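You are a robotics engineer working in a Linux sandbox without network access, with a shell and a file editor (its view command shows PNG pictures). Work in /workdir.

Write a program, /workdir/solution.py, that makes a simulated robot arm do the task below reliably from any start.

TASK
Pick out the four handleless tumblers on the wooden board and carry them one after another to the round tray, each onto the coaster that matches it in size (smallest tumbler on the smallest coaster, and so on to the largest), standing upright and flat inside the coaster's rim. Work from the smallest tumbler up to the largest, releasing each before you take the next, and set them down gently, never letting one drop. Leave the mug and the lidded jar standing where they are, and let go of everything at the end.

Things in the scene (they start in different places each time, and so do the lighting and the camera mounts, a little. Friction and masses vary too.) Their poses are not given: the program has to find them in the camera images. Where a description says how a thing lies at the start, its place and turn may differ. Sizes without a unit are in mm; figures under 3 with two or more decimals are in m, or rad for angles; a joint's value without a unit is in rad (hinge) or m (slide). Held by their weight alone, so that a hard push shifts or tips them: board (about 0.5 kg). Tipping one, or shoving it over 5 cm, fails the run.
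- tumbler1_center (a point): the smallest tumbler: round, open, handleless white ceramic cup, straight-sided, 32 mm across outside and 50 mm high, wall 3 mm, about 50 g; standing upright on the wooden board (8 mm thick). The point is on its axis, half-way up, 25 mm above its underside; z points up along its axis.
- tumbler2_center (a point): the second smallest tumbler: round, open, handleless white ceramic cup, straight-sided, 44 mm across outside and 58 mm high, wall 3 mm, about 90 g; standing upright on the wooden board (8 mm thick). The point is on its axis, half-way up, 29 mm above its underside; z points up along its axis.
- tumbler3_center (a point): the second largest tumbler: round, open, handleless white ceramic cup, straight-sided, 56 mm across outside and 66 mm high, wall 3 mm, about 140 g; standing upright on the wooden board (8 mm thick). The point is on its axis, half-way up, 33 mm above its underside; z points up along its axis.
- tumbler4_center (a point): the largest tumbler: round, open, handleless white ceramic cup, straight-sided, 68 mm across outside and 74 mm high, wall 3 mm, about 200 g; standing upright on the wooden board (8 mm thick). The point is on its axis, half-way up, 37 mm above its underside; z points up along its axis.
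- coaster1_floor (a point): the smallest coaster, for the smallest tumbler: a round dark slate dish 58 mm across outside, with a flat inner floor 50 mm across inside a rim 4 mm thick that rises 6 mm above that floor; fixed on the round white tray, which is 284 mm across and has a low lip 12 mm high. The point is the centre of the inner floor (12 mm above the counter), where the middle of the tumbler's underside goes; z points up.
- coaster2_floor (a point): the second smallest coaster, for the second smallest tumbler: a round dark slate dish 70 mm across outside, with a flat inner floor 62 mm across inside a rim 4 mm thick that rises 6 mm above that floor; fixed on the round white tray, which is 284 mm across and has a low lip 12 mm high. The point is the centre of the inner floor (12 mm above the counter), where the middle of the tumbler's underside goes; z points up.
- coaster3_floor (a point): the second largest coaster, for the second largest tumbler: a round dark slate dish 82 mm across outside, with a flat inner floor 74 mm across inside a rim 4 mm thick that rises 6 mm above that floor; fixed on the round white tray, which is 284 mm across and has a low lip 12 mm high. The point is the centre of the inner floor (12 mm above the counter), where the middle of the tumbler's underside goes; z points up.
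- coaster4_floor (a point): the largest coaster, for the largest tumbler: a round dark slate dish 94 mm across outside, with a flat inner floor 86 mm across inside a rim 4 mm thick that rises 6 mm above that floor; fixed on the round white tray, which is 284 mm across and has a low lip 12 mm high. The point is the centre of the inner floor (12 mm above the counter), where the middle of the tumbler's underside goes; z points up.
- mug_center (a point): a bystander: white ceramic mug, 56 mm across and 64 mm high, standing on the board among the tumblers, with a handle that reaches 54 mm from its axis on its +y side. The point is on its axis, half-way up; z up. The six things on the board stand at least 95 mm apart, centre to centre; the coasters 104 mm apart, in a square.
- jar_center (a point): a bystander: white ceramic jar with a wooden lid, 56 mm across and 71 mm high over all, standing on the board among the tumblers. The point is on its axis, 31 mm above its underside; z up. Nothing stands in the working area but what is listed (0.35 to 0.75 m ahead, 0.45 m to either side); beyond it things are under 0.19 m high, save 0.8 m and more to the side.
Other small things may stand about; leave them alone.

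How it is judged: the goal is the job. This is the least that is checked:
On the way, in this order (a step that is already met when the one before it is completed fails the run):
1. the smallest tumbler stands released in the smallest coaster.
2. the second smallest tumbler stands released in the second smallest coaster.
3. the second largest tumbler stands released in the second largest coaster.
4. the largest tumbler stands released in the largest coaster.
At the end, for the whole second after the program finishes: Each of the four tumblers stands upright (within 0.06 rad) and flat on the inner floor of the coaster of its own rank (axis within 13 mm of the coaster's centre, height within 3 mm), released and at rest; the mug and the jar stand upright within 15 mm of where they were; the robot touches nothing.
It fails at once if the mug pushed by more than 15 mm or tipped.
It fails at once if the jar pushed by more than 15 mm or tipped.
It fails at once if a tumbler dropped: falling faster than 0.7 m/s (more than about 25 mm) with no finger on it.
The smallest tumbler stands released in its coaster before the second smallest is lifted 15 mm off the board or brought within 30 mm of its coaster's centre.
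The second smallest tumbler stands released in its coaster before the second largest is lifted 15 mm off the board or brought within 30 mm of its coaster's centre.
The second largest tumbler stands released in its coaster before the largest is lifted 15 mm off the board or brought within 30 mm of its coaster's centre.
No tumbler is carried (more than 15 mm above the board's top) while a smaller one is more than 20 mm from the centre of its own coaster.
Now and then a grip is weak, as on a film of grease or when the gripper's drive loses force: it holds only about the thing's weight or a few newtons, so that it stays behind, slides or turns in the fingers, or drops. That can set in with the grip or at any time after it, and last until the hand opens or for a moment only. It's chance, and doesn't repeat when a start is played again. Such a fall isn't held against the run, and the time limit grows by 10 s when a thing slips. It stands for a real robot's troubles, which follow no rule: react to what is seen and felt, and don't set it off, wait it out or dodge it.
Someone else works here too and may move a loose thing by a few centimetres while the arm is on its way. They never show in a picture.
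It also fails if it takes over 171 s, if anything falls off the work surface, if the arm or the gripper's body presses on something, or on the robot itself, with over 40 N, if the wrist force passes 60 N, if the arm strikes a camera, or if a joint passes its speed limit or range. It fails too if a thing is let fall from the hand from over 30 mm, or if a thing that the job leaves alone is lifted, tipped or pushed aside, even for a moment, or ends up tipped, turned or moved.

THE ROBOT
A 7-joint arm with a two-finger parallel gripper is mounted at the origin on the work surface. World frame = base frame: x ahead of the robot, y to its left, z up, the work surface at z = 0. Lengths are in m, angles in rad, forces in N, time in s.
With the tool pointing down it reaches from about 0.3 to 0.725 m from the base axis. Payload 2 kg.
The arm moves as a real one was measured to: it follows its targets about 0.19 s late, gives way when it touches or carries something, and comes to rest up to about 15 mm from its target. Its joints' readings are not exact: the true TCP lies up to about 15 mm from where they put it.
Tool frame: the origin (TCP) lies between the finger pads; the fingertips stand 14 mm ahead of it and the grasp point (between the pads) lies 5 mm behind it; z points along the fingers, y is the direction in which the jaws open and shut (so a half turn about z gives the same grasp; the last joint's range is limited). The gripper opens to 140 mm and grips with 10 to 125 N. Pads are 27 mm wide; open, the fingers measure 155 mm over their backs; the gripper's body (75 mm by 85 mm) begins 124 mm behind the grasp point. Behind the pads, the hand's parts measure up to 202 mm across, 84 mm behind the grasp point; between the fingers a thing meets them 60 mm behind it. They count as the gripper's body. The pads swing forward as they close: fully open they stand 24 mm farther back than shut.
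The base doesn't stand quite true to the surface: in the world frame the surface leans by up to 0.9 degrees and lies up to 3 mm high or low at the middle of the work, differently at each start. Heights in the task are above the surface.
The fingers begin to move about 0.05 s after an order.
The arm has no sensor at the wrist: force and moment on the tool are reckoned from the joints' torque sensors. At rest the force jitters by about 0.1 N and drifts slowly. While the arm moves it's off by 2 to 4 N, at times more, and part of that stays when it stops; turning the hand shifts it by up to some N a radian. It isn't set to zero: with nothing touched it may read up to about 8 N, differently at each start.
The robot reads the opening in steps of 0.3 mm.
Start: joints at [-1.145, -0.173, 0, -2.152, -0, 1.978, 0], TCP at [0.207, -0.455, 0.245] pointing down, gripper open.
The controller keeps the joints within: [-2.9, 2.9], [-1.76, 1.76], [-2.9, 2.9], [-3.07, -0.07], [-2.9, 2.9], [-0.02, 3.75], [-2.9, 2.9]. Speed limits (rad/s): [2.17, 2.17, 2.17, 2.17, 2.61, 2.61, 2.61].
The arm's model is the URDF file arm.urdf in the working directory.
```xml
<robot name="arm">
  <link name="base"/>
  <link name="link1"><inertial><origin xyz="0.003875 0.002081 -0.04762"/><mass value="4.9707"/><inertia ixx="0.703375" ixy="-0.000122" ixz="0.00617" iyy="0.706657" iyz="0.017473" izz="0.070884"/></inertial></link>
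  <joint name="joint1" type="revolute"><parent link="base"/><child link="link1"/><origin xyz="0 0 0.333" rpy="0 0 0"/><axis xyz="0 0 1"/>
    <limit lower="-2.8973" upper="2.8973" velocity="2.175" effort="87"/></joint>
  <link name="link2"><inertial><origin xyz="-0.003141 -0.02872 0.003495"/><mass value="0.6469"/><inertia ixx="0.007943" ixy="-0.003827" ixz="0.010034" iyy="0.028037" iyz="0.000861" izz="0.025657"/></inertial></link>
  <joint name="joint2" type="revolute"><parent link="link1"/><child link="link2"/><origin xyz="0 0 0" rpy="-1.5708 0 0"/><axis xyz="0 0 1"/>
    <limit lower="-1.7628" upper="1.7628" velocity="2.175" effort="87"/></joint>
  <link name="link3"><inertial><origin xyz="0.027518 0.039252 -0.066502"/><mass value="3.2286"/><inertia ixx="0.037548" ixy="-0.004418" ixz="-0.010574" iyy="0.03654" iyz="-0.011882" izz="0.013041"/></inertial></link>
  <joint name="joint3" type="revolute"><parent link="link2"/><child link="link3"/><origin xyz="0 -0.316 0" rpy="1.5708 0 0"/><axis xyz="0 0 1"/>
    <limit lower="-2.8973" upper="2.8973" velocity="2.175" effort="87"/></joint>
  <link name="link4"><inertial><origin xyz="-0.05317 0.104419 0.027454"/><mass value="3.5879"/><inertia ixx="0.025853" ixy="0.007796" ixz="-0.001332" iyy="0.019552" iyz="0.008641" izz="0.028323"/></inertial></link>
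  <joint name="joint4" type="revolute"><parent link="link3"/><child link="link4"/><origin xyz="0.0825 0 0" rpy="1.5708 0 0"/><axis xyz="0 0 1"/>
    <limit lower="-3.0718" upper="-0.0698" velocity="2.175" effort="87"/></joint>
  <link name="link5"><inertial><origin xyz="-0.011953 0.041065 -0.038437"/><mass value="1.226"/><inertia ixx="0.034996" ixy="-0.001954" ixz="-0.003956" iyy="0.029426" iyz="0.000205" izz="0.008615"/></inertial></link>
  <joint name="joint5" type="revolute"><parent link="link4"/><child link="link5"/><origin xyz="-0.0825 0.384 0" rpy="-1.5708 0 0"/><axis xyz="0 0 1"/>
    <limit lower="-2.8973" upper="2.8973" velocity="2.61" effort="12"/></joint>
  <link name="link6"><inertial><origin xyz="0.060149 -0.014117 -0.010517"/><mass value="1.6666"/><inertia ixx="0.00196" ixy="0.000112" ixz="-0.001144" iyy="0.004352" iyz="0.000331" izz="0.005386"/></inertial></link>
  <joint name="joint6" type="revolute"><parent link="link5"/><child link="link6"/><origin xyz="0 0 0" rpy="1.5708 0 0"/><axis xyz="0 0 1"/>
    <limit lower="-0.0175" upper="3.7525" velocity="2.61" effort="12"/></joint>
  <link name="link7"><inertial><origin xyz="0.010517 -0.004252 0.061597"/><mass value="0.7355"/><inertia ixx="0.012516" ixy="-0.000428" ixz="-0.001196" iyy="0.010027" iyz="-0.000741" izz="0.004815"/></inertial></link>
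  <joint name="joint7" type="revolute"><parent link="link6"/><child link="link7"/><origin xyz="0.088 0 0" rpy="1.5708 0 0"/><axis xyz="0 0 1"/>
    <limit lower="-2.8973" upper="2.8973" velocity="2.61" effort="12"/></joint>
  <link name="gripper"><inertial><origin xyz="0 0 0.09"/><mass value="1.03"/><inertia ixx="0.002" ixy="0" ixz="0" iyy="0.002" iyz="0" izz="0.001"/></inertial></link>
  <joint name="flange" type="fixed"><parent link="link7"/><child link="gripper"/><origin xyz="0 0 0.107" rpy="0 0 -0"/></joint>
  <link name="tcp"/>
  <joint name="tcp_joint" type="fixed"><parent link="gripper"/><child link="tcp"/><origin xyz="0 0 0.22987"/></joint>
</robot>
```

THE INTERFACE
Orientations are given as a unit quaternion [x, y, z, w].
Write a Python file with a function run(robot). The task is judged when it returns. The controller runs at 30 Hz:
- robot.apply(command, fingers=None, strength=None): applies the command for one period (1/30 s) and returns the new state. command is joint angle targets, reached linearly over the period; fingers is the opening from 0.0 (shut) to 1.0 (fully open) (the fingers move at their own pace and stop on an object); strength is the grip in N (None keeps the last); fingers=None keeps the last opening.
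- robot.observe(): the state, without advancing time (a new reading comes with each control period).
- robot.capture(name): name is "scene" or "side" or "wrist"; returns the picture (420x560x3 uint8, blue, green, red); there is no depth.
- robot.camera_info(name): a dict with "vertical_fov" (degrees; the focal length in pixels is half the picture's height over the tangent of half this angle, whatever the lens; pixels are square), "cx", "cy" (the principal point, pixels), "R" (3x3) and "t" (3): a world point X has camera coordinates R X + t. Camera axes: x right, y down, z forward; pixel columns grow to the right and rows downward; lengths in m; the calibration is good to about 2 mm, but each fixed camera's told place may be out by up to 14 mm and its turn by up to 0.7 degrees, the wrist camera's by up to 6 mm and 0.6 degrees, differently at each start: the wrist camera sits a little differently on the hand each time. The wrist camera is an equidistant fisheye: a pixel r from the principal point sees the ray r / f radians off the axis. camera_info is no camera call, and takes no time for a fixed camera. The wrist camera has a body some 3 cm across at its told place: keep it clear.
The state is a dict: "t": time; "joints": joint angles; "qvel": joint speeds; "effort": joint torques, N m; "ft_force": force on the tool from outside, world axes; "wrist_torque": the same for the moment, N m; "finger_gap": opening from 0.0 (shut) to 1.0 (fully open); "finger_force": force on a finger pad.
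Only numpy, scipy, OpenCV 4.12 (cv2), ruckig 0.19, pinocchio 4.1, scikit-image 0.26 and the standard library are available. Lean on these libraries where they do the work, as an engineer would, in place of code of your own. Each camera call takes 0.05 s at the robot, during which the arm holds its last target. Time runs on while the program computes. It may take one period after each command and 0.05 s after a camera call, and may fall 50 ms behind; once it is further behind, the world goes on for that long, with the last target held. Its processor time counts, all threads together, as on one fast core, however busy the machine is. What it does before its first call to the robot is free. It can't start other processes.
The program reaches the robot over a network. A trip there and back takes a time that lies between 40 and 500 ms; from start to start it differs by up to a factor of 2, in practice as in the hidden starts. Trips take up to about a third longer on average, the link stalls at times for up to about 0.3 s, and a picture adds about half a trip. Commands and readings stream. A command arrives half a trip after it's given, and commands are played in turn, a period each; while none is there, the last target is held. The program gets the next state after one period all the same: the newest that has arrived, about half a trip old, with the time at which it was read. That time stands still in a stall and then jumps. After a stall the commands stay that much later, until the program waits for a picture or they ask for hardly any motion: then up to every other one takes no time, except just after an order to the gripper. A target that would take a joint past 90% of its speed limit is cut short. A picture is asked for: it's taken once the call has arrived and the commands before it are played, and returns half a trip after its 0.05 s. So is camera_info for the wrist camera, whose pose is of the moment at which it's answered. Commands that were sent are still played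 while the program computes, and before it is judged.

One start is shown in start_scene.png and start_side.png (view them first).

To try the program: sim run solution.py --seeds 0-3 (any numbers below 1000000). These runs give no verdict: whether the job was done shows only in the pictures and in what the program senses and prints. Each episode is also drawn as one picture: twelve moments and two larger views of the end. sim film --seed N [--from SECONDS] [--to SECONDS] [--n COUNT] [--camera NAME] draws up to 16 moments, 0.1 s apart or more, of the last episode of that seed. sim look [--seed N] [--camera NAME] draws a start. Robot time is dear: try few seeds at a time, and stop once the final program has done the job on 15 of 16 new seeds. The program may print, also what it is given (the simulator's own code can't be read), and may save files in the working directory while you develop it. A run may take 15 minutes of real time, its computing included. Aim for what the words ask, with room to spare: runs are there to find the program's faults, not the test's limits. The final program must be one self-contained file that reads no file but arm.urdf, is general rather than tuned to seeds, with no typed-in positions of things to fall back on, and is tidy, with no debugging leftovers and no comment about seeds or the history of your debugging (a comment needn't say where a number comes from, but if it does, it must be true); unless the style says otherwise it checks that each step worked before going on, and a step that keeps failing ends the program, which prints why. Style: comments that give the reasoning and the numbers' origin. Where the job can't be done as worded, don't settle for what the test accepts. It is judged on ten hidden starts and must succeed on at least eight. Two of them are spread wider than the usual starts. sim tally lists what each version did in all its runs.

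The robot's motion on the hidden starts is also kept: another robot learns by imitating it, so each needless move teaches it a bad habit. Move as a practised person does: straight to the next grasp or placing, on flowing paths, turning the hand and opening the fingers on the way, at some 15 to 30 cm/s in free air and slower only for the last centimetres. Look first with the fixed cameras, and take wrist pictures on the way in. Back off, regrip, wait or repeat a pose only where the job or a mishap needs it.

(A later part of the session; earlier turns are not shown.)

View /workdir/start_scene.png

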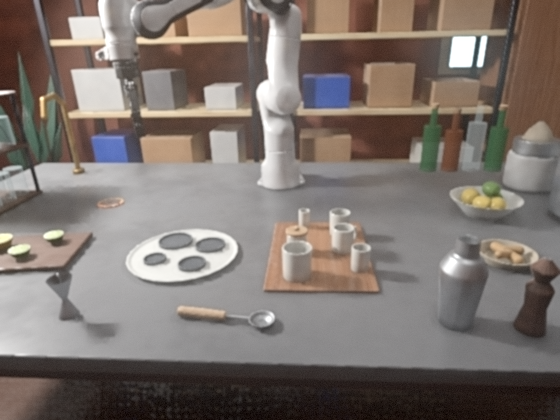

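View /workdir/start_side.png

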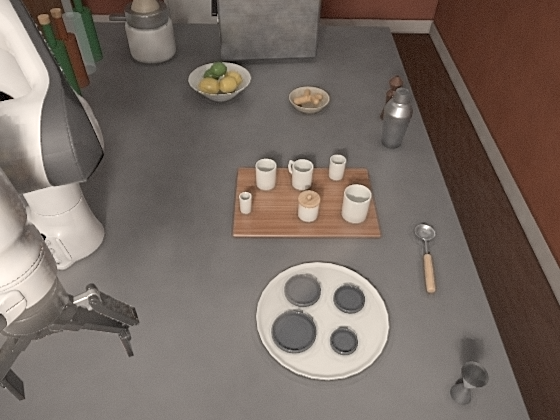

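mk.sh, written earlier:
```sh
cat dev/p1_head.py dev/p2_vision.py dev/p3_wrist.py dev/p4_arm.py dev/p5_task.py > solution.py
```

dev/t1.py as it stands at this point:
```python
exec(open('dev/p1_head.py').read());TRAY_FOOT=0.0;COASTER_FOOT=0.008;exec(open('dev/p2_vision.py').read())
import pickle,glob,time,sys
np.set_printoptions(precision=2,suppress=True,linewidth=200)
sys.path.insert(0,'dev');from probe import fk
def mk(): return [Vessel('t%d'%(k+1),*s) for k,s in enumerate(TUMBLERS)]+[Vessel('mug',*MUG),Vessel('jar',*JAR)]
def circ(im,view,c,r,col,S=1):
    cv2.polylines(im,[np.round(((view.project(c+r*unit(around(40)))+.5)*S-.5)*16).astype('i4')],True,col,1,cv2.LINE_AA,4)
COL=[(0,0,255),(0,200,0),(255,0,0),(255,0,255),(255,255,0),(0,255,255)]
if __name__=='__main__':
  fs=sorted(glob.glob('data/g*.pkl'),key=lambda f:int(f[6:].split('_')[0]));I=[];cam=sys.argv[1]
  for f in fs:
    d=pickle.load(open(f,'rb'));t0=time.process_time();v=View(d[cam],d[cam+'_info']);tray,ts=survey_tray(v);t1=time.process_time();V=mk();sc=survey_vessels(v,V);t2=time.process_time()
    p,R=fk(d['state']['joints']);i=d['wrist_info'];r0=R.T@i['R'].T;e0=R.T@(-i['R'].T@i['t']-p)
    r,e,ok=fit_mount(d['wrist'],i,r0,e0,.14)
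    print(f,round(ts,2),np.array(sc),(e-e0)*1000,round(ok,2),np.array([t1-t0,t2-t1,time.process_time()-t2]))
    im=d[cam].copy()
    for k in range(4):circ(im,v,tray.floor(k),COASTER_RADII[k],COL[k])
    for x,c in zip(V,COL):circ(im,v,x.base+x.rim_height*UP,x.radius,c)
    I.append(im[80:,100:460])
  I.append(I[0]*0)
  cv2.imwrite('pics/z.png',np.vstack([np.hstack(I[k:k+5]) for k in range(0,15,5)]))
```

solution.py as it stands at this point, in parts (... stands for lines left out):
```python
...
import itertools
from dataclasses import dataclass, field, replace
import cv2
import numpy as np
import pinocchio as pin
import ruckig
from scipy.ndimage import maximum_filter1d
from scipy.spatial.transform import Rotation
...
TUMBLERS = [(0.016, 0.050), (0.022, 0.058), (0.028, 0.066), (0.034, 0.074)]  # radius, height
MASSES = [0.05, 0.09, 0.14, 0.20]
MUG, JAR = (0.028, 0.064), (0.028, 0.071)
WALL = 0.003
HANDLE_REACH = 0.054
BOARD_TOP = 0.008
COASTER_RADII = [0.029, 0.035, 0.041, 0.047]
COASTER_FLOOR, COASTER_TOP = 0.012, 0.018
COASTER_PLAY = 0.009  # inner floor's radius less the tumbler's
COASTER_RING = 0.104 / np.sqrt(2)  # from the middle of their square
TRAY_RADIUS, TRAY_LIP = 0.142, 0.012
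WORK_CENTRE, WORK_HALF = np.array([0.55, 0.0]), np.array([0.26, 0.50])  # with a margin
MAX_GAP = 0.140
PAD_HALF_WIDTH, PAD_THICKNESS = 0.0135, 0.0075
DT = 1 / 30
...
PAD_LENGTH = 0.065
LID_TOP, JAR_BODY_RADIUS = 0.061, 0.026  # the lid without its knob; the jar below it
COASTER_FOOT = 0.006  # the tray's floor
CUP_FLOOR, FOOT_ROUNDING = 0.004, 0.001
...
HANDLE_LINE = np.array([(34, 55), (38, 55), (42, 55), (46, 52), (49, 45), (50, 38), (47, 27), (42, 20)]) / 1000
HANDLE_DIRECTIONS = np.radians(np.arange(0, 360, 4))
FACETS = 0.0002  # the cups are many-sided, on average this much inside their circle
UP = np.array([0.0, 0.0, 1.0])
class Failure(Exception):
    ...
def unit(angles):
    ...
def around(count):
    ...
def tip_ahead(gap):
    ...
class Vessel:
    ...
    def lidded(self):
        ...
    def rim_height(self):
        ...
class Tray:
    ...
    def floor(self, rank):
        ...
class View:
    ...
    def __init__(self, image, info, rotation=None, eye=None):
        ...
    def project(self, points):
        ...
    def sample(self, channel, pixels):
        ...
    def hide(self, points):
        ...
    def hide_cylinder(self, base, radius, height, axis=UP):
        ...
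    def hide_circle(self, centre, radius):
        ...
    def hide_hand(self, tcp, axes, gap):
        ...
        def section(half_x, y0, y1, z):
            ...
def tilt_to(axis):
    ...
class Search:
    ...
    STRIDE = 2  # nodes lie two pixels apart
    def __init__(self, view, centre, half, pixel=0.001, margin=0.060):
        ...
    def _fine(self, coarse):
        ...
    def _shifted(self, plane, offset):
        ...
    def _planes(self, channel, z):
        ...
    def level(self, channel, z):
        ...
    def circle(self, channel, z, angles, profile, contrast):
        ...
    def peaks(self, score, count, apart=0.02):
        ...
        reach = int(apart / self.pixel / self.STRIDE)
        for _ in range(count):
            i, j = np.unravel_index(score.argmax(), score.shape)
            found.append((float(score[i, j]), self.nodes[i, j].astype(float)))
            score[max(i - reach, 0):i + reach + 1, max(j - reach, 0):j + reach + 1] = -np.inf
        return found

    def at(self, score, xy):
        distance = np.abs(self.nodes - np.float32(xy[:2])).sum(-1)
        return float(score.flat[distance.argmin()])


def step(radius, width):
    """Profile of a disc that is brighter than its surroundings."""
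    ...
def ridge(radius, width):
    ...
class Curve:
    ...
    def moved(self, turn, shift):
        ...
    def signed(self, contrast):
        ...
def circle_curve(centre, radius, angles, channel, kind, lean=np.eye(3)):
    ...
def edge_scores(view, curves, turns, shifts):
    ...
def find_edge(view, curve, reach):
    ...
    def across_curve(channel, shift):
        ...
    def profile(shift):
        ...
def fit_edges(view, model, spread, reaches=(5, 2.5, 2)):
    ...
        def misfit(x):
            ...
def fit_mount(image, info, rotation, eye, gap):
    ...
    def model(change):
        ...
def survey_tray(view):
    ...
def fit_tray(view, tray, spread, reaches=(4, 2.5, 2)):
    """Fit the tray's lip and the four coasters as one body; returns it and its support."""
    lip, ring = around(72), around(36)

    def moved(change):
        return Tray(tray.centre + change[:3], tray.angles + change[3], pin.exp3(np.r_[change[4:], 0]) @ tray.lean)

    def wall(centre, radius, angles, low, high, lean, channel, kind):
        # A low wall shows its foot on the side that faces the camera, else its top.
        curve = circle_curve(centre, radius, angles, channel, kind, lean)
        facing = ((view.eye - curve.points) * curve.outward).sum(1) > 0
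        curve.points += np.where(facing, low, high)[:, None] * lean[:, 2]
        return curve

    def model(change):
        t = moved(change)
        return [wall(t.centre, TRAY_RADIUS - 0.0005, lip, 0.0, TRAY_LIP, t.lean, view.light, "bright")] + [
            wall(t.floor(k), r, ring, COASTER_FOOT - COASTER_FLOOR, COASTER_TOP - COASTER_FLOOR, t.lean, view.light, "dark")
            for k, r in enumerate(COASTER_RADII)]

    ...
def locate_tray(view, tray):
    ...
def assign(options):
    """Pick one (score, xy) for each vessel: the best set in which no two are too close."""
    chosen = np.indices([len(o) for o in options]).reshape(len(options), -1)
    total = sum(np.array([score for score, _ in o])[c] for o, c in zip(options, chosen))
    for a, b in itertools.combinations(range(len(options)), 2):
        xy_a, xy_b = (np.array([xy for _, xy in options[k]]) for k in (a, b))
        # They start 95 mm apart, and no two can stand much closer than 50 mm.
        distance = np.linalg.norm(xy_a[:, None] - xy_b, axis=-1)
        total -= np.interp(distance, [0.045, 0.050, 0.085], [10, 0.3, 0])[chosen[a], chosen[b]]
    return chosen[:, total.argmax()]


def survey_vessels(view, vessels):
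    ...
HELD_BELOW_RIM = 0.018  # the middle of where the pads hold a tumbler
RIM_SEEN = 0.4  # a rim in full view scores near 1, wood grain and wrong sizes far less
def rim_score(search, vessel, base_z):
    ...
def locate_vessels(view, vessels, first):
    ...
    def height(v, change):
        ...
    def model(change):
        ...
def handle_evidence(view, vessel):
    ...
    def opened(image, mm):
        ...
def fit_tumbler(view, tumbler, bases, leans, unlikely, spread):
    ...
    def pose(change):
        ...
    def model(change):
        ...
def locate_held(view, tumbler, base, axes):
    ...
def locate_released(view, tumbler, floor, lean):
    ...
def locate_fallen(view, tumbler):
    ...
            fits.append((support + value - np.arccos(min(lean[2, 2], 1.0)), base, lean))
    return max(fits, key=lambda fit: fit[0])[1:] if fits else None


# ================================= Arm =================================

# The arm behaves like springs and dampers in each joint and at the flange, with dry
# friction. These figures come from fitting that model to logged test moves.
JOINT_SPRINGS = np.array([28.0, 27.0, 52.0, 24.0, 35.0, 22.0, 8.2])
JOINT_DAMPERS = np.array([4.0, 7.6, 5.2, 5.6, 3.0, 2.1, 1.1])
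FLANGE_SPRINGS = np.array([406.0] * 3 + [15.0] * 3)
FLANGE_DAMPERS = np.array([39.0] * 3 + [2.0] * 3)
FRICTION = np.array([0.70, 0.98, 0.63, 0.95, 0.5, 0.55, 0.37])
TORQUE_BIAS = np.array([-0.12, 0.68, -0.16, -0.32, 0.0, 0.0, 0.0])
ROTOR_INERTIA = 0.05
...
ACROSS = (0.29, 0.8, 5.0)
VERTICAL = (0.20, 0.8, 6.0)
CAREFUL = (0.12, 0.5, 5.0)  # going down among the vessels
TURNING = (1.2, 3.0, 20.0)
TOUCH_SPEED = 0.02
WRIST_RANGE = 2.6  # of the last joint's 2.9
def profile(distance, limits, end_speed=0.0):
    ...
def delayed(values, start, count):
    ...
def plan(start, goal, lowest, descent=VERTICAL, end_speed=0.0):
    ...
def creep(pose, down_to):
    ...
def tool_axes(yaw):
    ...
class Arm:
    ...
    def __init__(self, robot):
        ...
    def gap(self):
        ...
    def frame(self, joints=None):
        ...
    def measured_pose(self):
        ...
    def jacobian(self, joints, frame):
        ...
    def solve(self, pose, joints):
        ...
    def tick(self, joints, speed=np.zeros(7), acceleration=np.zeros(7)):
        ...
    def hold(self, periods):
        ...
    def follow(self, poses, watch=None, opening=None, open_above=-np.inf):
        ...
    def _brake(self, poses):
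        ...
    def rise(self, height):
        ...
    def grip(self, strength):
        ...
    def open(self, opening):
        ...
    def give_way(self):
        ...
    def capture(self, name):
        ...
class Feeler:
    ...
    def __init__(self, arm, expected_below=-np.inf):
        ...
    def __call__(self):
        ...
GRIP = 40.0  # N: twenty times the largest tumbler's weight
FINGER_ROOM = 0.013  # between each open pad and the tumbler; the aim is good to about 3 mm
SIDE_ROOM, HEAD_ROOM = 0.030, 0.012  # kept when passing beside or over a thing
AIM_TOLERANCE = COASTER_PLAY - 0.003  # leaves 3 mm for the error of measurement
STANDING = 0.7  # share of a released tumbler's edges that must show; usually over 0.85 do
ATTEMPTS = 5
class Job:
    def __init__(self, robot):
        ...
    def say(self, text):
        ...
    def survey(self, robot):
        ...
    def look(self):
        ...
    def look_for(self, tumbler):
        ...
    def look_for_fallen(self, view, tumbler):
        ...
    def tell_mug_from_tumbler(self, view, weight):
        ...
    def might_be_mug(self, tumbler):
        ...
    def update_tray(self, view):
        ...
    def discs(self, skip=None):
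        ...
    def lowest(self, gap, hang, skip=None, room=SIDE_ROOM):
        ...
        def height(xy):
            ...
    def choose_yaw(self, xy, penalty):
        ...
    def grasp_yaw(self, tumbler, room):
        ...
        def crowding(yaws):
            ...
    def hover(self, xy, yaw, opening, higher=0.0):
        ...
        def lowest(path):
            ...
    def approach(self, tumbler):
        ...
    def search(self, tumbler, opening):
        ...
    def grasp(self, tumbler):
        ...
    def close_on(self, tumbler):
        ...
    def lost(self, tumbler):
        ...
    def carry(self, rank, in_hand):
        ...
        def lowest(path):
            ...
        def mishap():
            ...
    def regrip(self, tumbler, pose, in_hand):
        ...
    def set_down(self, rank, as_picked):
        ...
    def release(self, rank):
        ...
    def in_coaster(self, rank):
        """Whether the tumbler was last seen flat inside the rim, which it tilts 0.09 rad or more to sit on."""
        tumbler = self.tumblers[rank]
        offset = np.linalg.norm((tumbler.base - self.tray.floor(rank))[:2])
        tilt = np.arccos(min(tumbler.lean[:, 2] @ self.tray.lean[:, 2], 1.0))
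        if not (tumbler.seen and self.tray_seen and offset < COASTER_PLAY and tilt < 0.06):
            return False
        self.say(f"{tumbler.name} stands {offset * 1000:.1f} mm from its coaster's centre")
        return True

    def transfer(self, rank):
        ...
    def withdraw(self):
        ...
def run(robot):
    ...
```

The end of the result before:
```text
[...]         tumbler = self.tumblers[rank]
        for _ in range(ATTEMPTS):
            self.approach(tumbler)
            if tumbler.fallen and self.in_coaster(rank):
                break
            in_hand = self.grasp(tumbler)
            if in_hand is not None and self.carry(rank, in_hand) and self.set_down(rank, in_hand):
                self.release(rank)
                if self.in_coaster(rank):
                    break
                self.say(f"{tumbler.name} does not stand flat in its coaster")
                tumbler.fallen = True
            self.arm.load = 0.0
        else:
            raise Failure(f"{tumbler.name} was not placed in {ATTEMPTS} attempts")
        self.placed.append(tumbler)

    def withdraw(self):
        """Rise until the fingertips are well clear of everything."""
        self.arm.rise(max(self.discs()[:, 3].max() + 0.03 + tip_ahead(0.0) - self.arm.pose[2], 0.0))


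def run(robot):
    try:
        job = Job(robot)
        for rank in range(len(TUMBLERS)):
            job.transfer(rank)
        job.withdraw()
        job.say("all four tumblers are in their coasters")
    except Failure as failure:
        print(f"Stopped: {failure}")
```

```bash
cd /workdir; python - <<'E'
s=open('dev/p2_vision.py').read()
a=s.index("\n    def at(self");b=s.index("\n\ndef step(")
s=s[:a]+s[b:]
s=s.replace("# They start 95 mm apart, and no two can stand much closer than 50 mm.","# They start 95 mm apart. Nearer is doubtful; within 45 mm it is one thing taken twice.")
s=s.replace("""            wall(t.floor(k), r, ring, COASTER_FOOT - COASTER_FLOOR, COASTER_TOP - COASTER_FLOOR, t.lean, view.light, "dark")
            for""","""            wall(t.floor(k), r, ring, COASTER_FOOT - COASTER_FLOOR, COASTER_TOP - COASTER_FLOOR, t.lean, "dark")
            for""").replace('t.lean, view.light, "bright")','t.lean, "bright")').replace("low, high, lean, channel, kind):","low, high, lean, kind):").replace("circle_curve(centre, radius, angles, channel, kind, lean)\n        facing","circle_curve(centre, radius, angles, view.light, kind, lean)\n        facing")
open('dev/p2_vision.py','w').write(s)
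s=open('dev/p4_arm.py').read()
s=s.replace("These figures come from fitting that model to logged test moves.","These figures come from fitting that model to logged test moves, except\n# those of joint 5, which stands still while the tool points down and is only estimated.")
open('dev/p4_arm.py','w').write(s)
s=open('dev/p5_task.py').read()
s=s.replace('''        """Whether the tumbler was last seen flat inside the rim, which it tilts 0.09 rad or more to sit on."""
''','''        """Whether the tumbler was last seen flat inside the rim; on it, it tilts by 0.09 rad or more."""
''')
open('dev/p5_task.py','w').write(s)
E
sh dev/mk.sh; awk 'length>120{print FILENAME": "FNR}' solution.py; wc -l solution.py; sed -n '1,/^# ======.* Arm/p' solution.py | sed -n '1,330p'
```

```bash
cd /workdir; sed -n '1,/^# ======.* Arm/p' solution.py | sed -n '331,700p'
```

```text
solution.py: 275
1304 solution.py
"""Carry four tumblers, smallest first, from the board onto their coasters.

The side camera gives the layout to a couple of centimetres. That is too coarse for
the 9 mm of play in a coaster, so each grasp and each placing is aimed from one wrist
picture taken on the way in. The tumbler and its coaster are measured in the same
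picture, so the errors of the joint readings and of the camera mount drop out.

Positions are in metres, in the frame that the joint readings define. A hand pose is
(x, y, z, yaw) of the TCP with the tool pointing down.
"""
import itertools
from dataclasses import dataclass, field, replace

import cv2
import numpy as np
import pinocchio as pin
import ruckig
from scipy.ndimage import maximum_filter1d
from scipy.spatial.transform import Rotation

cv2.setNumThreads(1)  # the processor time of all threads counts

# ---- Sizes, from the task description ----
TUMBLERS = [(0.016, 0.050), (0.022, 0.058), (0.028, 0.066), (0.034, 0.074)]  # radius, height
MASSES = [0.05, 0.09, 0.14, 0.20]
MUG, JAR = (0.028, 0.064), (0.028, 0.071)
WALL = 0.003
HANDLE_REACH = 0.054
BOARD_TOP = 0.008
COASTER_RADII = [0.029, 0.035, 0.041, 0.047]
COASTER_FLOOR, COASTER_TOP = 0.012, 0.018
COASTER_PLAY = 0.009  # inner floor's radius less the tumbler's
COASTER_RING = 0.104 / np.sqrt(2)  # from the middle of their square
TRAY_RADIUS, TRAY_LIP = 0.142, 0.012
WORK_CENTRE, WORK_HALF = np.array([0.55, 0.0]), np.array([0.26, 0.50])  # with a margin
MAX_GAP = 0.140
PAD_HALF_WIDTH, PAD_THICKNESS = 0.0135, 0.0075
DT = 1 / 30

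# ---- Sizes read off the pictures ----
PAD_LENGTH = 0.065
LID_TOP, JAR_BODY_RADIUS = 0.061, 0.026  # the lid without its knob; the jar below it
COASTER_FOOT = 0.006  # the tray's floor
CUP_FLOOR, FOOT_ROUNDING = 0.004, 0.001
# The middle of the mug's handle, as (distance from the axis, height).
HANDLE_LINE = np.array([(34, 55), (38, 55), (42, 55), (46, 52), (49, 45), (50, 38), (47, 27), (42, 20)]) / 1000
HANDLE_DIRECTIONS = np.radians(np.arange(0, 360, 4))
FACETS = 0.0002  # the cups are many-sided, on average this much inside their circle

UP = np.array([0.0, 0.0, 1.0])


class Failure(Exception):
    """A step cannot be done; the message says why."""


def unit(angles):
    """Horizontal unit vectors at the given angles."""
    angles = np.asarray(angles, float)
    return np.stack([np.cos(angles), np.sin(angles), np.zeros_like(angles)], -1)


def around(count):
    return np.arange(count) * 2 * np.pi / count


def tip_ahead(gap):
    """How far the fingertips stand ahead of the TCP at an opening.

    The pads swing on an arc: 14 mm ahead when shut and 24 mm farther back when fully
    open. A 100 mm link that starts 0.049 rad inward of straight gives just that.
    """
    return 0.014 - 0.1 * (np.cos(0.049) - np.sqrt(1 - (gap / 0.2 - 0.049) ** 2))


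@dataclass(eq=False)
class Vessel:
    name: str
    radius: float
    height: float
    base: np.ndarray = None  # the middle of its underside
    lean: np.ndarray = field(default_factory=lambda: np.eye(3))
    doubt: float = 0.02  # how far off `base` may be, until the wrist camera has seen it
    seen: bool = False  # in the latest picture
    fallen: bool = False  # it got away, and may stand anywhere near `base`
    # How much the pictures so far speak for a handle in each direction.
    handle_votes: np.ndarray = field(default_factory=lambda: np.zeros(len(HANDLE_DIRECTIONS)))

    @property
    def lidded(self):
        return self.name == "jar"

    @property
    def rim_height(self):
        return LID_TOP if self.lidded else self.height


@dataclass
class Tray:
    centre: np.ndarray  # on the counter
    angles: np.ndarray  # where each coaster lies as seen from the centre, smallest first
    lean: np.ndarray = field(default_factory=lambda: np.eye(3))

    def floor(self, rank):
        return self.centre + self.lean @ (COASTER_RING * unit(self.angles[rank]) + COASTER_FLOOR * UP)


# =============================== Pictures ===============================

class View:
    """A picture with its camera; `rotation` and `eye` take camera axes to the world."""

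    def __init__(self, image, info, rotation=None, eye=None):
        self.fisheye = rotation is not None  # only the wrist camera brings its own pose
        self.rotation = rotation if self.fisheye else info["R"].T
        self.eye = eye if self.fisheye else -info["R"].T @ info["t"]
        self.focal = image.shape[0] / 2 / np.tan(np.radians(info["vertical_fov"]) / 2)
        self.principal = np.array([info["cx"], info["cy"]])
        blue, green, red = cv2.split(cv2.GaussianBlur(image.astype(np.float32), (0, 0), 0.7))
        # Wood is dark in blue and white ceramic bright. Its logarithm makes contrasts
        # independent of the lighting.
        self.white = cv2.log(blue + 20)
        self.light = cv2.log(green + 20)
        self.wood = (red - blue) / (red + blue + 20)
        self.lid = self.light + 2 * np.minimum(self.wood, 0.2)  # paler than the board, browner than a cup
        self.clear = np.ones(blue.shape, np.float32)  # 0 where something known is in the way

    def project(self, points):
        p = (points - self.eye) @ self.rotation
        if self.fisheye:
            off_axis = np.hypot(p[..., 0], p[..., 1]) + 1e-9
            scale = np.arctan2(off_axis, p[..., 2]) / off_axis
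        else:
            scale = 1 / p[..., 2]
        return self.principal + self.focal * p[..., :2] * scale[..., None]

    def sample(self, channel, pixels):
        border = cv2.BORDER_CONSTANT if channel is self.clear else cv2.BORDER_REPLICATE
        return cv2.remap(channel, pixels.astype(np.float32), None, cv2.INTER_LINEAR, borderMode=border)

    def hide(self, points):
        """Mark the picture as blocked by the convex body with these corners."""
        hull = cv2.convexHull(np.round(self.project(points)).astype(np.int32))
        cv2.fillConvexPoly(self.clear, hull, 0)

    def hide_cylinder(self, base, radius, height, axis=UP):
        ring = base + (radius + 0.003) * unit(around(16)) @ tilt_to(axis).T
        self.hide(np.vstack([ring, ring + height * axis]))

    def hide_circle(self, centre, radius):
        """Mark a band some 10 mm wide along the circle as telling nothing."""
        pixels = np.round(self.project(centre + radius * unit(around(32)))).astype(np.int32)
        cv2.polylines(self.clear, [pixels], True, 0, int(0.010 * self.focal / np.linalg.norm(centre - self.eye)))

    def hide_hand(self, tcp, axes, gap):
        """Blank out pads, links and body with boxes drawn round them in test pictures."""
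        def section(half_x, y0, y1, z):
            return [(x, y, z) for x in (-half_x, half_x) for y in (y0, y1)]

        inner, tip = gap / 2 - 0.001, tip_ahead(gap) + 0.001
        outer, root = inner + PAD_THICKNESS + 0.002, tip - PAD_LENGTH
        parts = [section(0.0145, inner, outer, tip) + section(0.0145, inner, outer, root),
                 section(0.015, inner, inner + 0.034, root) + section(0.015, inner, inner + 0.034, root - 0.02),
                 section(0.021, inner + 0.001, inner + 0.016, root - 0.005) + section(0.021, 0.004, 0.021, -0.155),
                 section(0.015, inner + 0.018, inner + 0.035, root - 0.012) + section(0.015, 0.042, 0.070, -0.145),
                 section(0.022, 0.0, 0.05, -0.135) + section(0.040, 0.0, 0.05, -0.16) + section(0.0, 0.0, 0.09, -0.17)]
        for part, side in itertools.product(parts, (-1, 1)):
            self.hide(tcp + np.array(part) * (1, side, 1) @ axes.T)


def tilt_to(axis):
    """The smallest rotation that takes the vertical to `axis`."""
    normal = np.cross(UP, axis)
    return pin.exp3(normal * np.arctan2(np.linalg.norm(normal), axis[2]) / (np.linalg.norm(normal) + 1e-12))


class Search:
    """Scores circles centred on every node of a horizontal grid.

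    The picture is redrawn as seen from straight above at the circle's height. There
    the circle has its true size everywhere, so shifted copies test all nodes at once.
    """
    STRIDE = 2  # nodes lie two pixels apart

    def __init__(self, view, centre, half, pixel=0.001, margin=0.060):
        self.view, self.pixel = view, pixel
        self.pad = int(margin / pixel)
        # The projection is smooth: do it on every eighth pixel and interpolate.
        cells = np.ceil((np.broadcast_to(half, 2) + margin) / pixel / 4).astype(int)
        self.size = 8 * cells
        self.coarse = np.stack(np.meshgrid(
            *[c + (np.arange(n + 2) - (n + 1) / 2) * 8 * pixel for c, n in zip(centre, cells)], indexing="ij"), -1)
        self.nodes = self._shifted(self._fine(self.coarse), (0, 0))

    def _fine(self, coarse):
        return cv2.resize(coarse.astype(np.float32), None, fx=8, fy=8)[8:-8, 8:-8]

    def _shifted(self, plane, offset):
        i, j = self.pad + np.round(np.array(offset[:2]) / self.pixel).astype(int)
        rows, cols = self.size - 2 * self.pad
        return plane[i:i + rows:self.STRIDE, j:j + cols:self.STRIDE]

    def _planes(self, channel, z):
        pixels = self._fine(self.view.project(np.dstack([self.coarse, np.full(self.coarse.shape[:2], z)])))
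        return self.view.sample(channel, pixels), self.view.sample(self.view.clear, pixels)

    def level(self, channel, z):
        plane, clear = self._planes(channel, z)
        return self._shifted(plane * clear, (0, 0))

    def circle(self, channel, z, angles, profile, contrast):
        """The share of the circle that shows the profile, and the share that is in view.

        `profile` lists (radius, weight). Each direction counts for -1 to 1 at most, so
        one strong edge cannot stand in for the rest of the circle.
        """
        plane, clear = self._planes(channel, z)
        plane /= contrast
        score, in_view = np.zeros((2,) + self.nodes.shape[:2], np.float32)
        for direction in unit(angles):
            response = sum(weight * self._shifted(plane, r * direction) for r, weight in profile)
            open_to_view = self._shifted(clear, profile[0][0] * direction)
            score += np.clip(response, -1, 1) * open_to_view
            in_view += open_to_view
        return score / len(angles), in_view / len(angles)

    def peaks(self, score, count, apart=0.02):
        """The best nodes as (score, xy), no two of them close together."""
        score, found = score.copy(), []
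        reach = int(apart / self.pixel / self.STRIDE)
        for _ in range(count):
            i, j = np.unravel_index(score.argmax(), score.shape)
            found.append((float(score[i, j]), self.nodes[i, j].astype(float)))
            score[max(i - reach, 0):i + reach + 1, max(j - reach, 0):j + reach + 1] = -np.inf
        return found


def step(radius, width):
    """Profile of a disc that is brighter than its surroundings."""
    return [(radius - width, 1.0), (radius + width, -1.0)]


def ridge(radius, width):
    """Profile of a cup's bright rim."""
    middle = radius - WALL / 2
    return [(middle, 1.0), (middle - width, -0.5), (middle + width, -0.5)]


@dataclass
class Curve:
    """Points of a model's edge, and for each a point just along the edge and just outside."""
    points: np.ndarray
    along: np.ndarray
    outward: np.ndarray
    channel: np.ndarray
    kind: str  # "bright" or "dark" inside, "either" of these, or a cup's "rim"

    def moved(self, turn, shift):
        return Curve(self.points @ turn.T + shift, self.along @ turn.T, self.outward @ turn.T, self.channel, self.kind)

    def signed(self, contrast):
        """Inside-less-outside contrast, positive where it is what the edge should show."""
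        return np.abs(contrast) if self.kind == "either" else -contrast if self.kind == "dark" else contrast


def circle_curve(centre, radius, angles, channel, kind, lean=np.eye(3)):
    outward = unit(angles) @ lean.T
    return Curve(centre + radius * outward, unit(angles + np.pi / 2) @ lean.T, outward, channel, kind)


def edge_scores(view, curves, turns, shifts):
    """For each of many poses of a rigid model, the share of its edges that the picture shows."""
    scores = []
    for curve in curves:
        inside, outside = (view.project((curve.points + side * curve.outward) @ turns.swapaxes(-1, -2) + shifts[:, None])
                           for side in (-0.0008, 0.0008))
        contrast = curve.signed(view.sample(curve.channel, inside) - view.sample(curve.channel, outside))
        scores.append(np.clip(contrast / 0.15, -0.3, 1) * view.sample(view.clear, inside))
    return np.hstack(scores).mean(1)


def find_edge(view, curve, reach):
    """Look across the curve in the picture: edge pixels, their normals and weights."""
    pixels = view.project(curve.points)
    tangent = view.project(curve.points + 1e-3 * curve.along) - pixels
    normal = tangent[:, ::-1] * (1, -1) / np.linalg.norm(tangent, axis=1, keepdims=True)
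    across = ((view.project(curve.points + 1e-3 * curve.outward) - pixels) * normal).sum(1)
    normal *= np.where(across < 0, -1, 1)[:, None]
    offsets = np.arange(-reach, reach + 0.01, 0.25)

    def across_curve(channel, shift):
        return view.sample(channel, pixels[:, None] + (offsets + shift)[..., None] * normal[:, None])

    # Back to plain brightness: in the logarithm an edge creeps towards its dark side.
    usual = across_curve(curve.channel, 0.0).mean(1, keepdims=True)

    def profile(shift):
        return np.exp(across_curve(curve.channel, shift) - usual)

    if curve.kind == "rim":
        # The wall's two edges together; the root lets the weaker one have its say.
        half = np.maximum(np.abs(across) * WALL * 500, 1.0)[:, None]
        rise, fall = profile(-half + 1) - profile(-half - 1), profile(half - 1) - profile(half + 1)
        response = (np.sqrt(np.maximum(rise, 0)) + np.sqrt(np.maximum(fall, 0))) ** 2 / 4
    else:
        response = curve.signed(profile(-1.0) - profile(1.0))
    best = (response * (1 - 0.4 * (offsets / reach) ** 2)).argmax(1)
    rows = np.arange(len(best))
    # A step of 10% in brightness is several times the noise and counts in full.
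    weight = np.clip((response[rows, best] - 0.02) / 0.08, 0, 1) * (np.abs(offsets[best]) < reach)
    in_view = across_curve(view.clear, 0.0)[rows, best] > 0.99
    return pixels + offsets[best, None] * normal, normal, weight * in_view, in_view


def fit_edges(view, model, spread, reaches=(5, 2.5, 2)):
    """Move a model, curves = model(change), onto the edges in the picture.

    `spread` is how far each parameter may be expected to change. Returns the change and,
    for each curve, which of its points lie on an edge and which are in view.
    """
    spread = np.asarray(spread, float)
    x = np.zeros(len(spread))
    for reach in reaches:
        curves = model(x * spread)
        edges = [find_edge(view, curve, reach) for curve in curves]
        target, normal, weight, in_view = (np.concatenate(part) for part in zip(*edges))

        def misfit(x):
            pixels = view.project(np.vstack([curve.points for curve in model(x * spread)]))
            return ((pixels - target) * normal).sum(1)
```

```text

        # The changes are small, so the model is linearised once for each search. Points
        # that caught a shadow or a glint lose their weight from round to round.
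        start, error = x.copy(), misfit(x)
        slope = np.stack([(misfit(x + 0.01 * e) - error) / 0.01 for e in np.eye(len(x))], 1)
        for _ in range(8):
            trust = weight / (1 + ((error + slope @ (x - start)) / (reach / 3)) ** 2)
            weighted = slope.T * trust
            x = np.linalg.solve(weighted @ slope + np.eye(len(x)), weighted @ (slope @ start - error))
    on_edge = (np.abs(misfit(x)) < 1.5) & (weight > 0.3)
    cuts = np.cumsum([len(curve.points) for curve in curves])[:-1]
    return x * spread, np.split(on_edge, cuts), np.split(in_view, cuts)


def fit_mount(image, info, rotation, eye, gap):
    """Correct the wrist camera's place on the hand from where it sees the open pads.

    Works in the tool frame. A small turn of the camera looks like a shift and is taken
    as one, which is right for things at about the fingertips' distance.
    """
    view = View(image, info, rotation, eye)
    tip, curves = tip_ahead(gap), []
    for side in (-1, 1):
        inner, outer = side * gap / 2, side * (gap / 2 + PAD_THICKNESS)
        near, far = -PAD_HALF_WIDTH, PAD_HALF_WIDTH
        outline = [((near, outer, tip - 0.045), (near, outer, tip), (-1, side, 0)),
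                   ((near, outer, tip), (near, inner, tip), (-1, 0, 1)),
                   ((near, inner, tip), (far, inner, tip), (0, -side, 1)),
                   ((far, inner, tip), (far, inner, tip - 0.035), (1, -side, 0))]
        for (a, b, outward), count in zip(outline, (14, 6, 14, 12)):
            a, b = np.array(a), np.array(b)
            points = a + np.linspace(0.1, 0.9, count)[:, None] * (b - a)
            curves.append(Curve(points, (b - a) / np.linalg.norm(b - a), np.array(outward), view.light, "dark"))

    # The mount is out by up to 6 mm and 0.6 degrees: 8 mm at the pads.
    sideways = np.linspace(-0.009, 0.009, 15)
    shifts = np.array(list(itertools.product(sideways, sideways, (-0.004, 0, 0.004))))
    coarse = shifts[edge_scores(view, curves, np.eye(3), shifts).argmax()]

    def model(change):
        return [curve.moved(pin.exp3(change[3] * UP), coarse + change[:3]) for curve in curves]

    change, on_edge, _ = fit_edges(view, model, [0.004] * 3 + [0.005], (3, 2))
    turn = pin.exp3(change[3] * UP)
    return turn.T @ rotation, turn.T @ (eye - coarse - change[:3]), np.concatenate(on_edge).mean()


def survey_tray(view):
    """Find the tray and tell its coasters apart in a fixed camera's picture."""
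    search = Search(view, WORK_CENTRE, WORK_HALF, pixel=0.003, margin=0.16)
    score, _ = search.circle(view.white, TRAY_LIP, around(32), step(TRAY_RADIUS, 0.009), 0.3)
    (_, middle), = search.peaks(score, 1)

    search = Search(view, middle, 0.10)
    darkness = [-search.circle(view.light, COASTER_TOP - 0.004, around(20), step(r, 0.004), 0.6)[0]
                for r in COASTER_RADII]
    # Try every turn of the square and every order of the sizes on its corners.
    darkness = np.array([cv2.dilate(d, np.ones((5, 5), np.uint8)) for d in darkness])
    turns = around(120)
    cells = np.round((middle + COASTER_RING * unit(turns)[:, :2] - search.nodes[0, 0])
                     / (search.pixel * search.STRIDE)).astype(int)
    on_ring = darkness[:, cells[:, 0], cells[:, 1]]
    orders = np.array([(0,) + order for order in itertools.permutations((1, 2, 3))])
    corners = (np.arange(120)[:, None, None] + 30 * orders) % 120
    scores = on_ring[np.arange(4), corners].mean(-1)
    tray = Tray(np.r_[middle, 0.0], turns[corners.reshape(-1, 4)[scores.argmax()]])
    return fit_tray(view, tray, [0.01, 0.01, 1e-4, 0.1, 1e-4, 1e-4])[0], scores.max()


def fit_tray(view, tray, spread, reaches=(4, 2.5, 2)):
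    """Fit the tray's lip and the four coasters as one body; returns it and its support."""
    lip, ring = around(72), around(36)

    def moved(change):
        return Tray(tray.centre + change[:3], tray.angles + change[3], pin.exp3(np.r_[change[4:], 0]) @ tray.lean)

    def wall(centre, radius, angles, low, high, lean, kind):
        # A low wall shows its foot on the side that faces the camera, else its top.
        curve = circle_curve(centre, radius, angles, view.light, kind, lean)
        facing = ((view.eye - curve.points) * curve.outward).sum(1) > 0
        curve.points += np.where(facing, low, high)[:, None] * lean[:, 2]
        return curve

    def model(change):
        t = moved(change)
        return [wall(t.centre, TRAY_RADIUS - 0.0005, lip, 0.0, TRAY_LIP, t.lean, "bright")] + [
            wall(t.floor(k), r, ring, COASTER_FOOT - COASTER_FLOOR, COASTER_TOP - COASTER_FLOOR, t.lean, "dark")
            for k, r in enumerate(COASTER_RADII)]

    change, on_edge, in_view = fit_edges(view, model, spread, reaches)
    return moved(change), np.concatenate(on_edge).sum() / max(np.concatenate(in_view).sum(), 50)


def locate_tray(view, tray):
    """Find the tray again in a wrist picture."""
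    uncertainty = 0.06  # the side camera's error and the joint readings' together, and more
    search = Search(view, tray.centre, uncertainty, pixel=0.0012, margin=0.15)
    best = (-np.inf, None)
    for z in tray.centre[2] + np.array([-0.012, 0, 0.012]):
        score = search.circle(view.light, z + TRAY_LIP, around(40), step(TRAY_RADIUS, 0.004), 0.3)[0]
        for k, r in enumerate(COASTER_RADII):
            nearby = Search(view, tray.floor(k), uncertainty, pixel=0.0012, margin=0.15)
            score -= 0.4 * nearby.circle(view.light, z + COASTER_TOP, around(16), step(r, 0.003), 0.4)[0]
        (value, xy), = search.peaks(score, 1)
        if value > best[0]:
            best = (value, np.r_[xy, z])
    return fit_tray(view, Tray(best[1], tray.angles, tray.lean), [0.005, 0.005, 0.008, 0.02, 0.012, 0.012], (6, 3, 2))


def assign(options):
    """Pick one (score, xy) for each vessel: the best set in which no two are too close."""
    chosen = np.indices([len(o) for o in options]).reshape(len(options), -1)
    total = sum(np.array([score for score, _ in o])[c] for o, c in zip(options, chosen))
    for a, b in itertools.combinations(range(len(options)), 2):
        xy_a, xy_b = (np.array([xy for _, xy in options[k]]) for k in (a, b))
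        # They start 95 mm apart. Nearer is doubtful; within 45 mm it is one thing taken twice.
        distance = np.linalg.norm(xy_a[:, None] - xy_b, axis=-1)
        total -= np.interp(distance, [0.045, 0.050, 0.085], [10, 0.3, 0])[chosen[a], chosen[b]]
    return chosen[:, total.argmax()]


def survey_vessels(view, vessels):
    """Find the board by its colour and the six things on it by their outlines."""
    search = Search(view, WORK_CENTRE, WORK_HALF, pixel=0.002, margin=0.0)
    wood = (search.level(view.wood, BOARD_TOP) > 0.13).astype(np.uint8)
    count, labels, stats, _ = cv2.connectedComponentsWithStats(cv2.morphologyEx(wood, cv2.MORPH_OPEN, np.ones((3, 3))))
    if count < 2:
        raise Failure("the board is not in the side picture")
    board = search.nodes[labels == 1 + stats[1:, cv2.CC_STAT_AREA].argmax()]
    low, high = board.min(0), board.max(0)

    # A little wider than the wood, whose near end may be cut off by the picture's edge.
    search = Search(view, (low + high) / 2, (high - low) / 2 + 0.04, pixel=0.0012, margin=0.045)
    facing = np.arctan2(*(view.eye[:2] - (low + high) / 2)[::-1])
    flanks, arc = facing + np.array([-1, 1]) * np.pi / 2, np.linspace(-1.2, 1.2, 7)
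    options = []
    for v in vessels:
        edge, top = step(JAR_BODY_RADIUS if v.lidded else v.radius, 0.003), BOARD_TOP + v.rim_height
        score = 0.2 * search.circle(view.white, BOARD_TOP, facing + arc, edge, 0.25)[0]
        for share in (0.2, 0.5, 0.8):
            score += 0.1 * search.circle(view.white, BOARD_TOP + share * v.rim_height, flanks, edge, 0.25)[0]
        lid = search.circle(view.wood, top, around(8), [(v.radius / 2, 1.0)], 0.15)[0]
        if v.lidded:
            score += 0.2 * search.circle(view.lid, top, facing + np.pi + arc, step(v.radius, 0.003), 0.2)[0]
            score += 0.3 * lid * search.circle(view.wood, top - 0.007, facing + arc, step(v.radius, 0.003), 0.1)[0]
        else:
            score += 0.2 * search.circle(view.white, top, facing + np.pi + arc, edge, 0.25)[0]
            score += 0.3 * search.circle(view.white, top, around(16), ridge(v.radius, 0.004), 0.1)[0]
            score -= 0.3 * np.maximum(lid - 0.4, 0)
        options.append(search.peaks(score, 5))
    for v, matches, k in zip(vessels, options, assign(options)):
        v.base, v.seen = np.r_[matches[k][1], BOARD_TOP], True


HELD_BELOW_RIM = 0.018  # the middle of where the pads hold a tumbler
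RIM_SEEN = 0.4  # a rim in full view scores near 1, wood grain and wrong sizes far less


def rim_score(search, vessel, base_z):
    """How well the vessel's top shows at each node, and how much of it is in view."""
    view, top, angles = search.view, base_z + vessel.rim_height, around(24)
    wood, _ = search.circle(view.wood, top, around(8), [(vessel.radius / 2, 1.0)], 0.2)
    if vessel.lidded:
        score, in_view = search.circle(view.lid, top, angles, step(vessel.radius, 0.003), 0.15)
        return np.minimum(score, wood) - 0.3, in_view  # a plain edge is weaker proof than a rim
    score, in_view = search.circle(view.white, top, angles, ridge(vessel.radius, 0.004), 0.2)
    return score - np.maximum(wood - 0.6, 0), in_view


def locate_vessels(view, vessels, first):
    """Find the standing vessels again in a wrist picture.

    The whole neighbourhood is searched, since any of them may have been moved. One that
    is hidden keeps its place among the others. In the `first` wrist picture the height
    is still uncertain by as much as the joint readings are.
    """
    bases = np.array([v.base for v in vessels])
    low, high = bases[:, :2].min(0), bases[:, :2].max(0)
    search = Search(view, (low + high) / 2, (high - low) / 2 + 0.07, margin=0.042)
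    distances = [np.linalg.norm(search.nodes - np.float32(v.base[:2]), axis=-1) for v in vessels]
    trials = []
    for level in (-0.012, 0.0, 0.012) if first else (0.0,):
        options = []
        for v, distance in zip(vessels, distances):
            score, in_view = rim_score(search, v, v.base[2] + level)
            score = score / np.maximum(in_view, 0.6) - 3 * np.maximum(distance - 0.03, 0)
            options.append(search.peaks(score, 3) + [(RIM_SEEN, v.base[:2])])
        picks = assign(options)
        trials.append((sum(o[k][0] for o, k in zip(options, picks)), level,
                       {v: o[k][1] for v, o, k in zip(vessels, options, picks) if k < 3}))
    _, level, found = max(trials, key=lambda trial: trial[0])
    for v in vessels:
        v.seen = v in found
    cups = [v for v in found if not v.lidded]
    if not cups:
        return

    # The rims' apparent sizes give the height and the slope of what they stand on.
    def height(v, change):
        return v.base[2] + level + change[0] + change[1:3] @ (v.base[:2] - view.eye[:2])

    def model(change):
        return [circle_curve(np.r_[found[v] + shift, height(v, change) + v.height], v.radius - FACETS - WALL / 2,
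                             around(36), view.white, "rim") for v, shift in zip(cups, change[3:].reshape(-1, 2))]

    change, on_edge, in_view = fit_edges(view, model, [0.006, 0.01, 0.01] + [0.004] * 2 * len(cups), (4, 2.5, 2))
    for k, v in enumerate(cups):
        found[v] = found[v] + change[3 + 2 * k:5 + 2 * k]
        # A third of a rim confirms a place; a real move takes two thirds, as a foot can pass for less.
        moved = np.linalg.norm(found[v] - v.base[:2]) > 0.015 + 1.5 * v.doubt
        v.seen = on_edge[k].mean() >= max(0.6 * in_view[k].mean(), 2 / 3 if moved else 1 / 3)
    # What most of them moved by is the error of the earlier look, not a real move.
    moves = [found[v] - v.base[:2] for v in vessels if v.seen]
    common = np.median(moves, axis=0) if len(moves) >= (1 if first else 3) else np.zeros(2)
    for v in vessels:
        v.base = np.r_[found[v] if v.seen else v.base[:2] + common, height(v, change)]
        if v.seen:
            v.doubt = 0.0


def handle_evidence(view, vessel):
    """For each direction, from -1 (plainly no handle) through 0 (hidden) to 1 (a handle).

    A handle is a narrow white thing outside all the bodies, which must have been hidden.
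    """
    pixels = view.project(vessel.base + HANDLE_LINE[:, :1] * unit(HANDLE_DIRECTIONS)[:, None] + HANDLE_LINE[:, 1:] * UP)
    per_mm = view.focal / np.linalg.norm(vessel.base - view.eye) / 1000

    def opened(image, mm):
        return cv2.morphologyEx(image, cv2.MORPH_OPEN, np.ones((int(mm * per_mm / 2) * 2 + 1,) * 2, np.uint8))

    # Brighter than the background, which is what remains without things under 24 mm wide;
    # but wider than 4.5 mm, which the glints on the wood grain are not.
    # The counter is bluer than the board, but no greener, so both colours must show it.
    raised = np.minimum(*(view.sample(opened(c, 4.5) - opened(c, 24), pixels) for c in (view.white, view.light)))
    white = np.clip((raised - 0.08) / 0.15, 0, 1) * (view.sample(view.wood, pixels) < 0.16)
    # It is of the same ceramic as the rim, so even in shade it is not far darker.
    rim = view.project(vessel.base + vessel.height * UP + (vessel.radius - WALL / 2) * unit(around(24))[None])
    white *= np.clip((view.sample(view.light, pixels) - np.median(view.sample(view.light, rim)) + 0.72) / 0.2, 0, 1)
    in_view = view.sample(view.clear, pixels) > 0.99
    # A patch of sheen goes on sideways; 24 degrees from a handle there is nothing.
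    beside = (np.roll(white * in_view, 6, axis=0) + np.roll(white * in_view, -6, axis=0)) / 2
    evidence = ((2 * np.maximum(white - beside / 2, 0) - 1) * in_view).sum(1) / np.maximum(in_view.sum(1), 4)
    # Pictures disagree a little on the direction, so a find also counts for its neighbours.
    nearby = maximum_filter1d(evidence, 5, mode="wrap")
    return np.where(nearby > 0.3, nearby, evidence)


def fit_tumbler(view, tumbler, bases, leans, unlikely, spread):
    """Measure a tumbler at the fingers, starting from the best of the poses offered.

    Here it lies in the hand's shadow and its rim need not be bright. What shows in any
    light is the foot against the coaster, the near rim against the dark inside, and the
    dark seam round its floor. Returns its base, its lean and the share of edges found.
    """
    towards_camera = (view.eye - bases[unlikely.argmin()]) @ leans[unlikely.argmin()]
    near = np.arctan2(towards_camera[1], towards_camera[0]) + np.linspace(-1.1, 1.1, 28)
    radius, top = tumbler.radius - FACETS, tumbler.height * UP
    curves = [circle_curve(0 * UP, radius - FOOT_ROUNDING, near, view.light, "bright"),
              circle_curve(top, radius - WALL, near, view.light, "dark"),
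              circle_curve(CUP_FLOOR * UP, radius - WALL, near[4:-4] + np.pi, view.light, "dark")]
    # On the far rim, inner and outer edge look alike: good for the rough choice only.
    far_rim = [circle_curve(top, r, near[::3] + np.pi, view.light, "either") for r in (radius, radius - WALL)]
    best = (edge_scores(view, curves + far_rim, leans, bases) - unlikely).argmax()

    def pose(change):
        return bases[best] + change[:3], pin.exp3(np.r_[change[3:], 0]) @ leans[best]

    def model(change):
        base, lean = pose(change)
        return [curve.moved(lean, base) for curve in curves]

    change, on_edge, in_view = fit_edges(view, model, spread, (2.5, 2))
    return *pose(change), np.concatenate(on_edge).sum() / max(np.concatenate(in_view).sum(), 50)


def locate_held(view, tumbler, base, axes):
    """A held tumbler can slide down or along the pads, or turn about the line through them."""
    slide, along, turn = np.array(list(itertools.product(
        np.r_[0, np.arange(0.007, 0.032, 0.003)], np.linspace(-0.006, 0.006, 9), np.linspace(-0.4, 0.4, 17)))).T
    leans = Rotation.from_rotvec(turn[:, None] * axes[:, 1]).as_matrix() @ tilt_to(-axes[:, 2])
    pivot = tumbler.height - HELD_BELOW_RIM
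    bases = base + (slide - pivot)[:, None] * axes[:, 2] + along[:, None] * axes[:, 0] - pivot * leans[:, :, 2]
    # Mostly it sits as it was picked up; a slip has to explain the picture clearly better.
    moved = 15 * np.abs(slide) + 30 * np.abs(along) + np.abs(turn)
    unlikely = np.minimum(moved, 0.1 + 0.15 * moved)
    return fit_tumbler(view, tumbler, bases, leans, unlikely, [0.0005, 0.0005, 0.0002, 0.01, 0.01])


def locate_released(view, tumbler, floor, lean):
    """A released tumbler stands on the coaster's floor, or leans with one side on its rim."""
    steps = np.linspace(-0.021, 0.021, 29)
    offsets = np.array([(x, y, 0) for x in steps for y in steps])
    distance = np.linalg.norm(offsets, axis=1)
    raised = (distance > COASTER_PLAY) * (COASTER_TOP - COASTER_FLOOR)
    slope = raised / np.maximum(2 * tumbler.radius + COASTER_PLAY - distance, 0.01)
    leans = lean @ Rotation.from_rotvec(np.cross(offsets, UP) * (slope / (distance + 1e-9))[:, None]).as_matrix()
    bases = floor + (offsets + (slope * tumbler.radius)[:, None] * UP) @ lean.T
    return fit_tumbler(view, tumbler, bases, leans, 3 * distance, [0.001, 0.001, 0.0004, 0.008, 0.008])


def locate_fallen(view, tumbler):
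    """Look for a tumbler that got away: its base and lean, or None if it stands nowhere near.

    It may have landed on the counter, the board, the tray or a coaster, or lean across
    an edge. Each likely rim is therefore checked against the whole cup, at several tilts.
    """
    search = Search(view, tumbler.base, 0.16, margin=0.042)
    tilts = np.linspace(-0.24, 0.24, 9)
    poses = np.array(list(itertools.product(*[(-0.0015, 0, 0.0015)] * 2, tilts, tilts)))
    leans = Rotation.from_rotvec(np.c_[poses[:, 2:], np.zeros(len(poses))]).as_matrix()
    rims = []
    for level in tumbler.base[2] + np.array([-0.007, 0.0, 0.007]):
        score, in_view = rim_score(search, tumbler, level)
        score /= np.maximum(in_view, 0.7)
        rims += [(value, np.r_[xy, level + tumbler.height]) for value, xy in search.peaks(score, 4) if value > RIM_SEEN]
    fits = []
    for value, top in rims:
        bases = top + poses[:, :3] * (1, 1, 0) - tumbler.height * leans[:, :, 2]
        base, lean, support = fit_tumbler(view, tumbler, bases, leans, 0.5 * np.linalg.norm(poses[:, 2:], axis=1),
                                          [0.001, 0.001, 0.001, 0.008, 0.008])
        if support > 0.55 and support + value > 1.3:  # a real cup scores near 1 on both
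            fits.append((support + value - np.arccos(min(lean[2, 2], 1.0)), base, lean))
    return max(fits, key=lambda fit: fit[0])[1:] if fits else None


# ================================= Arm =================================
```

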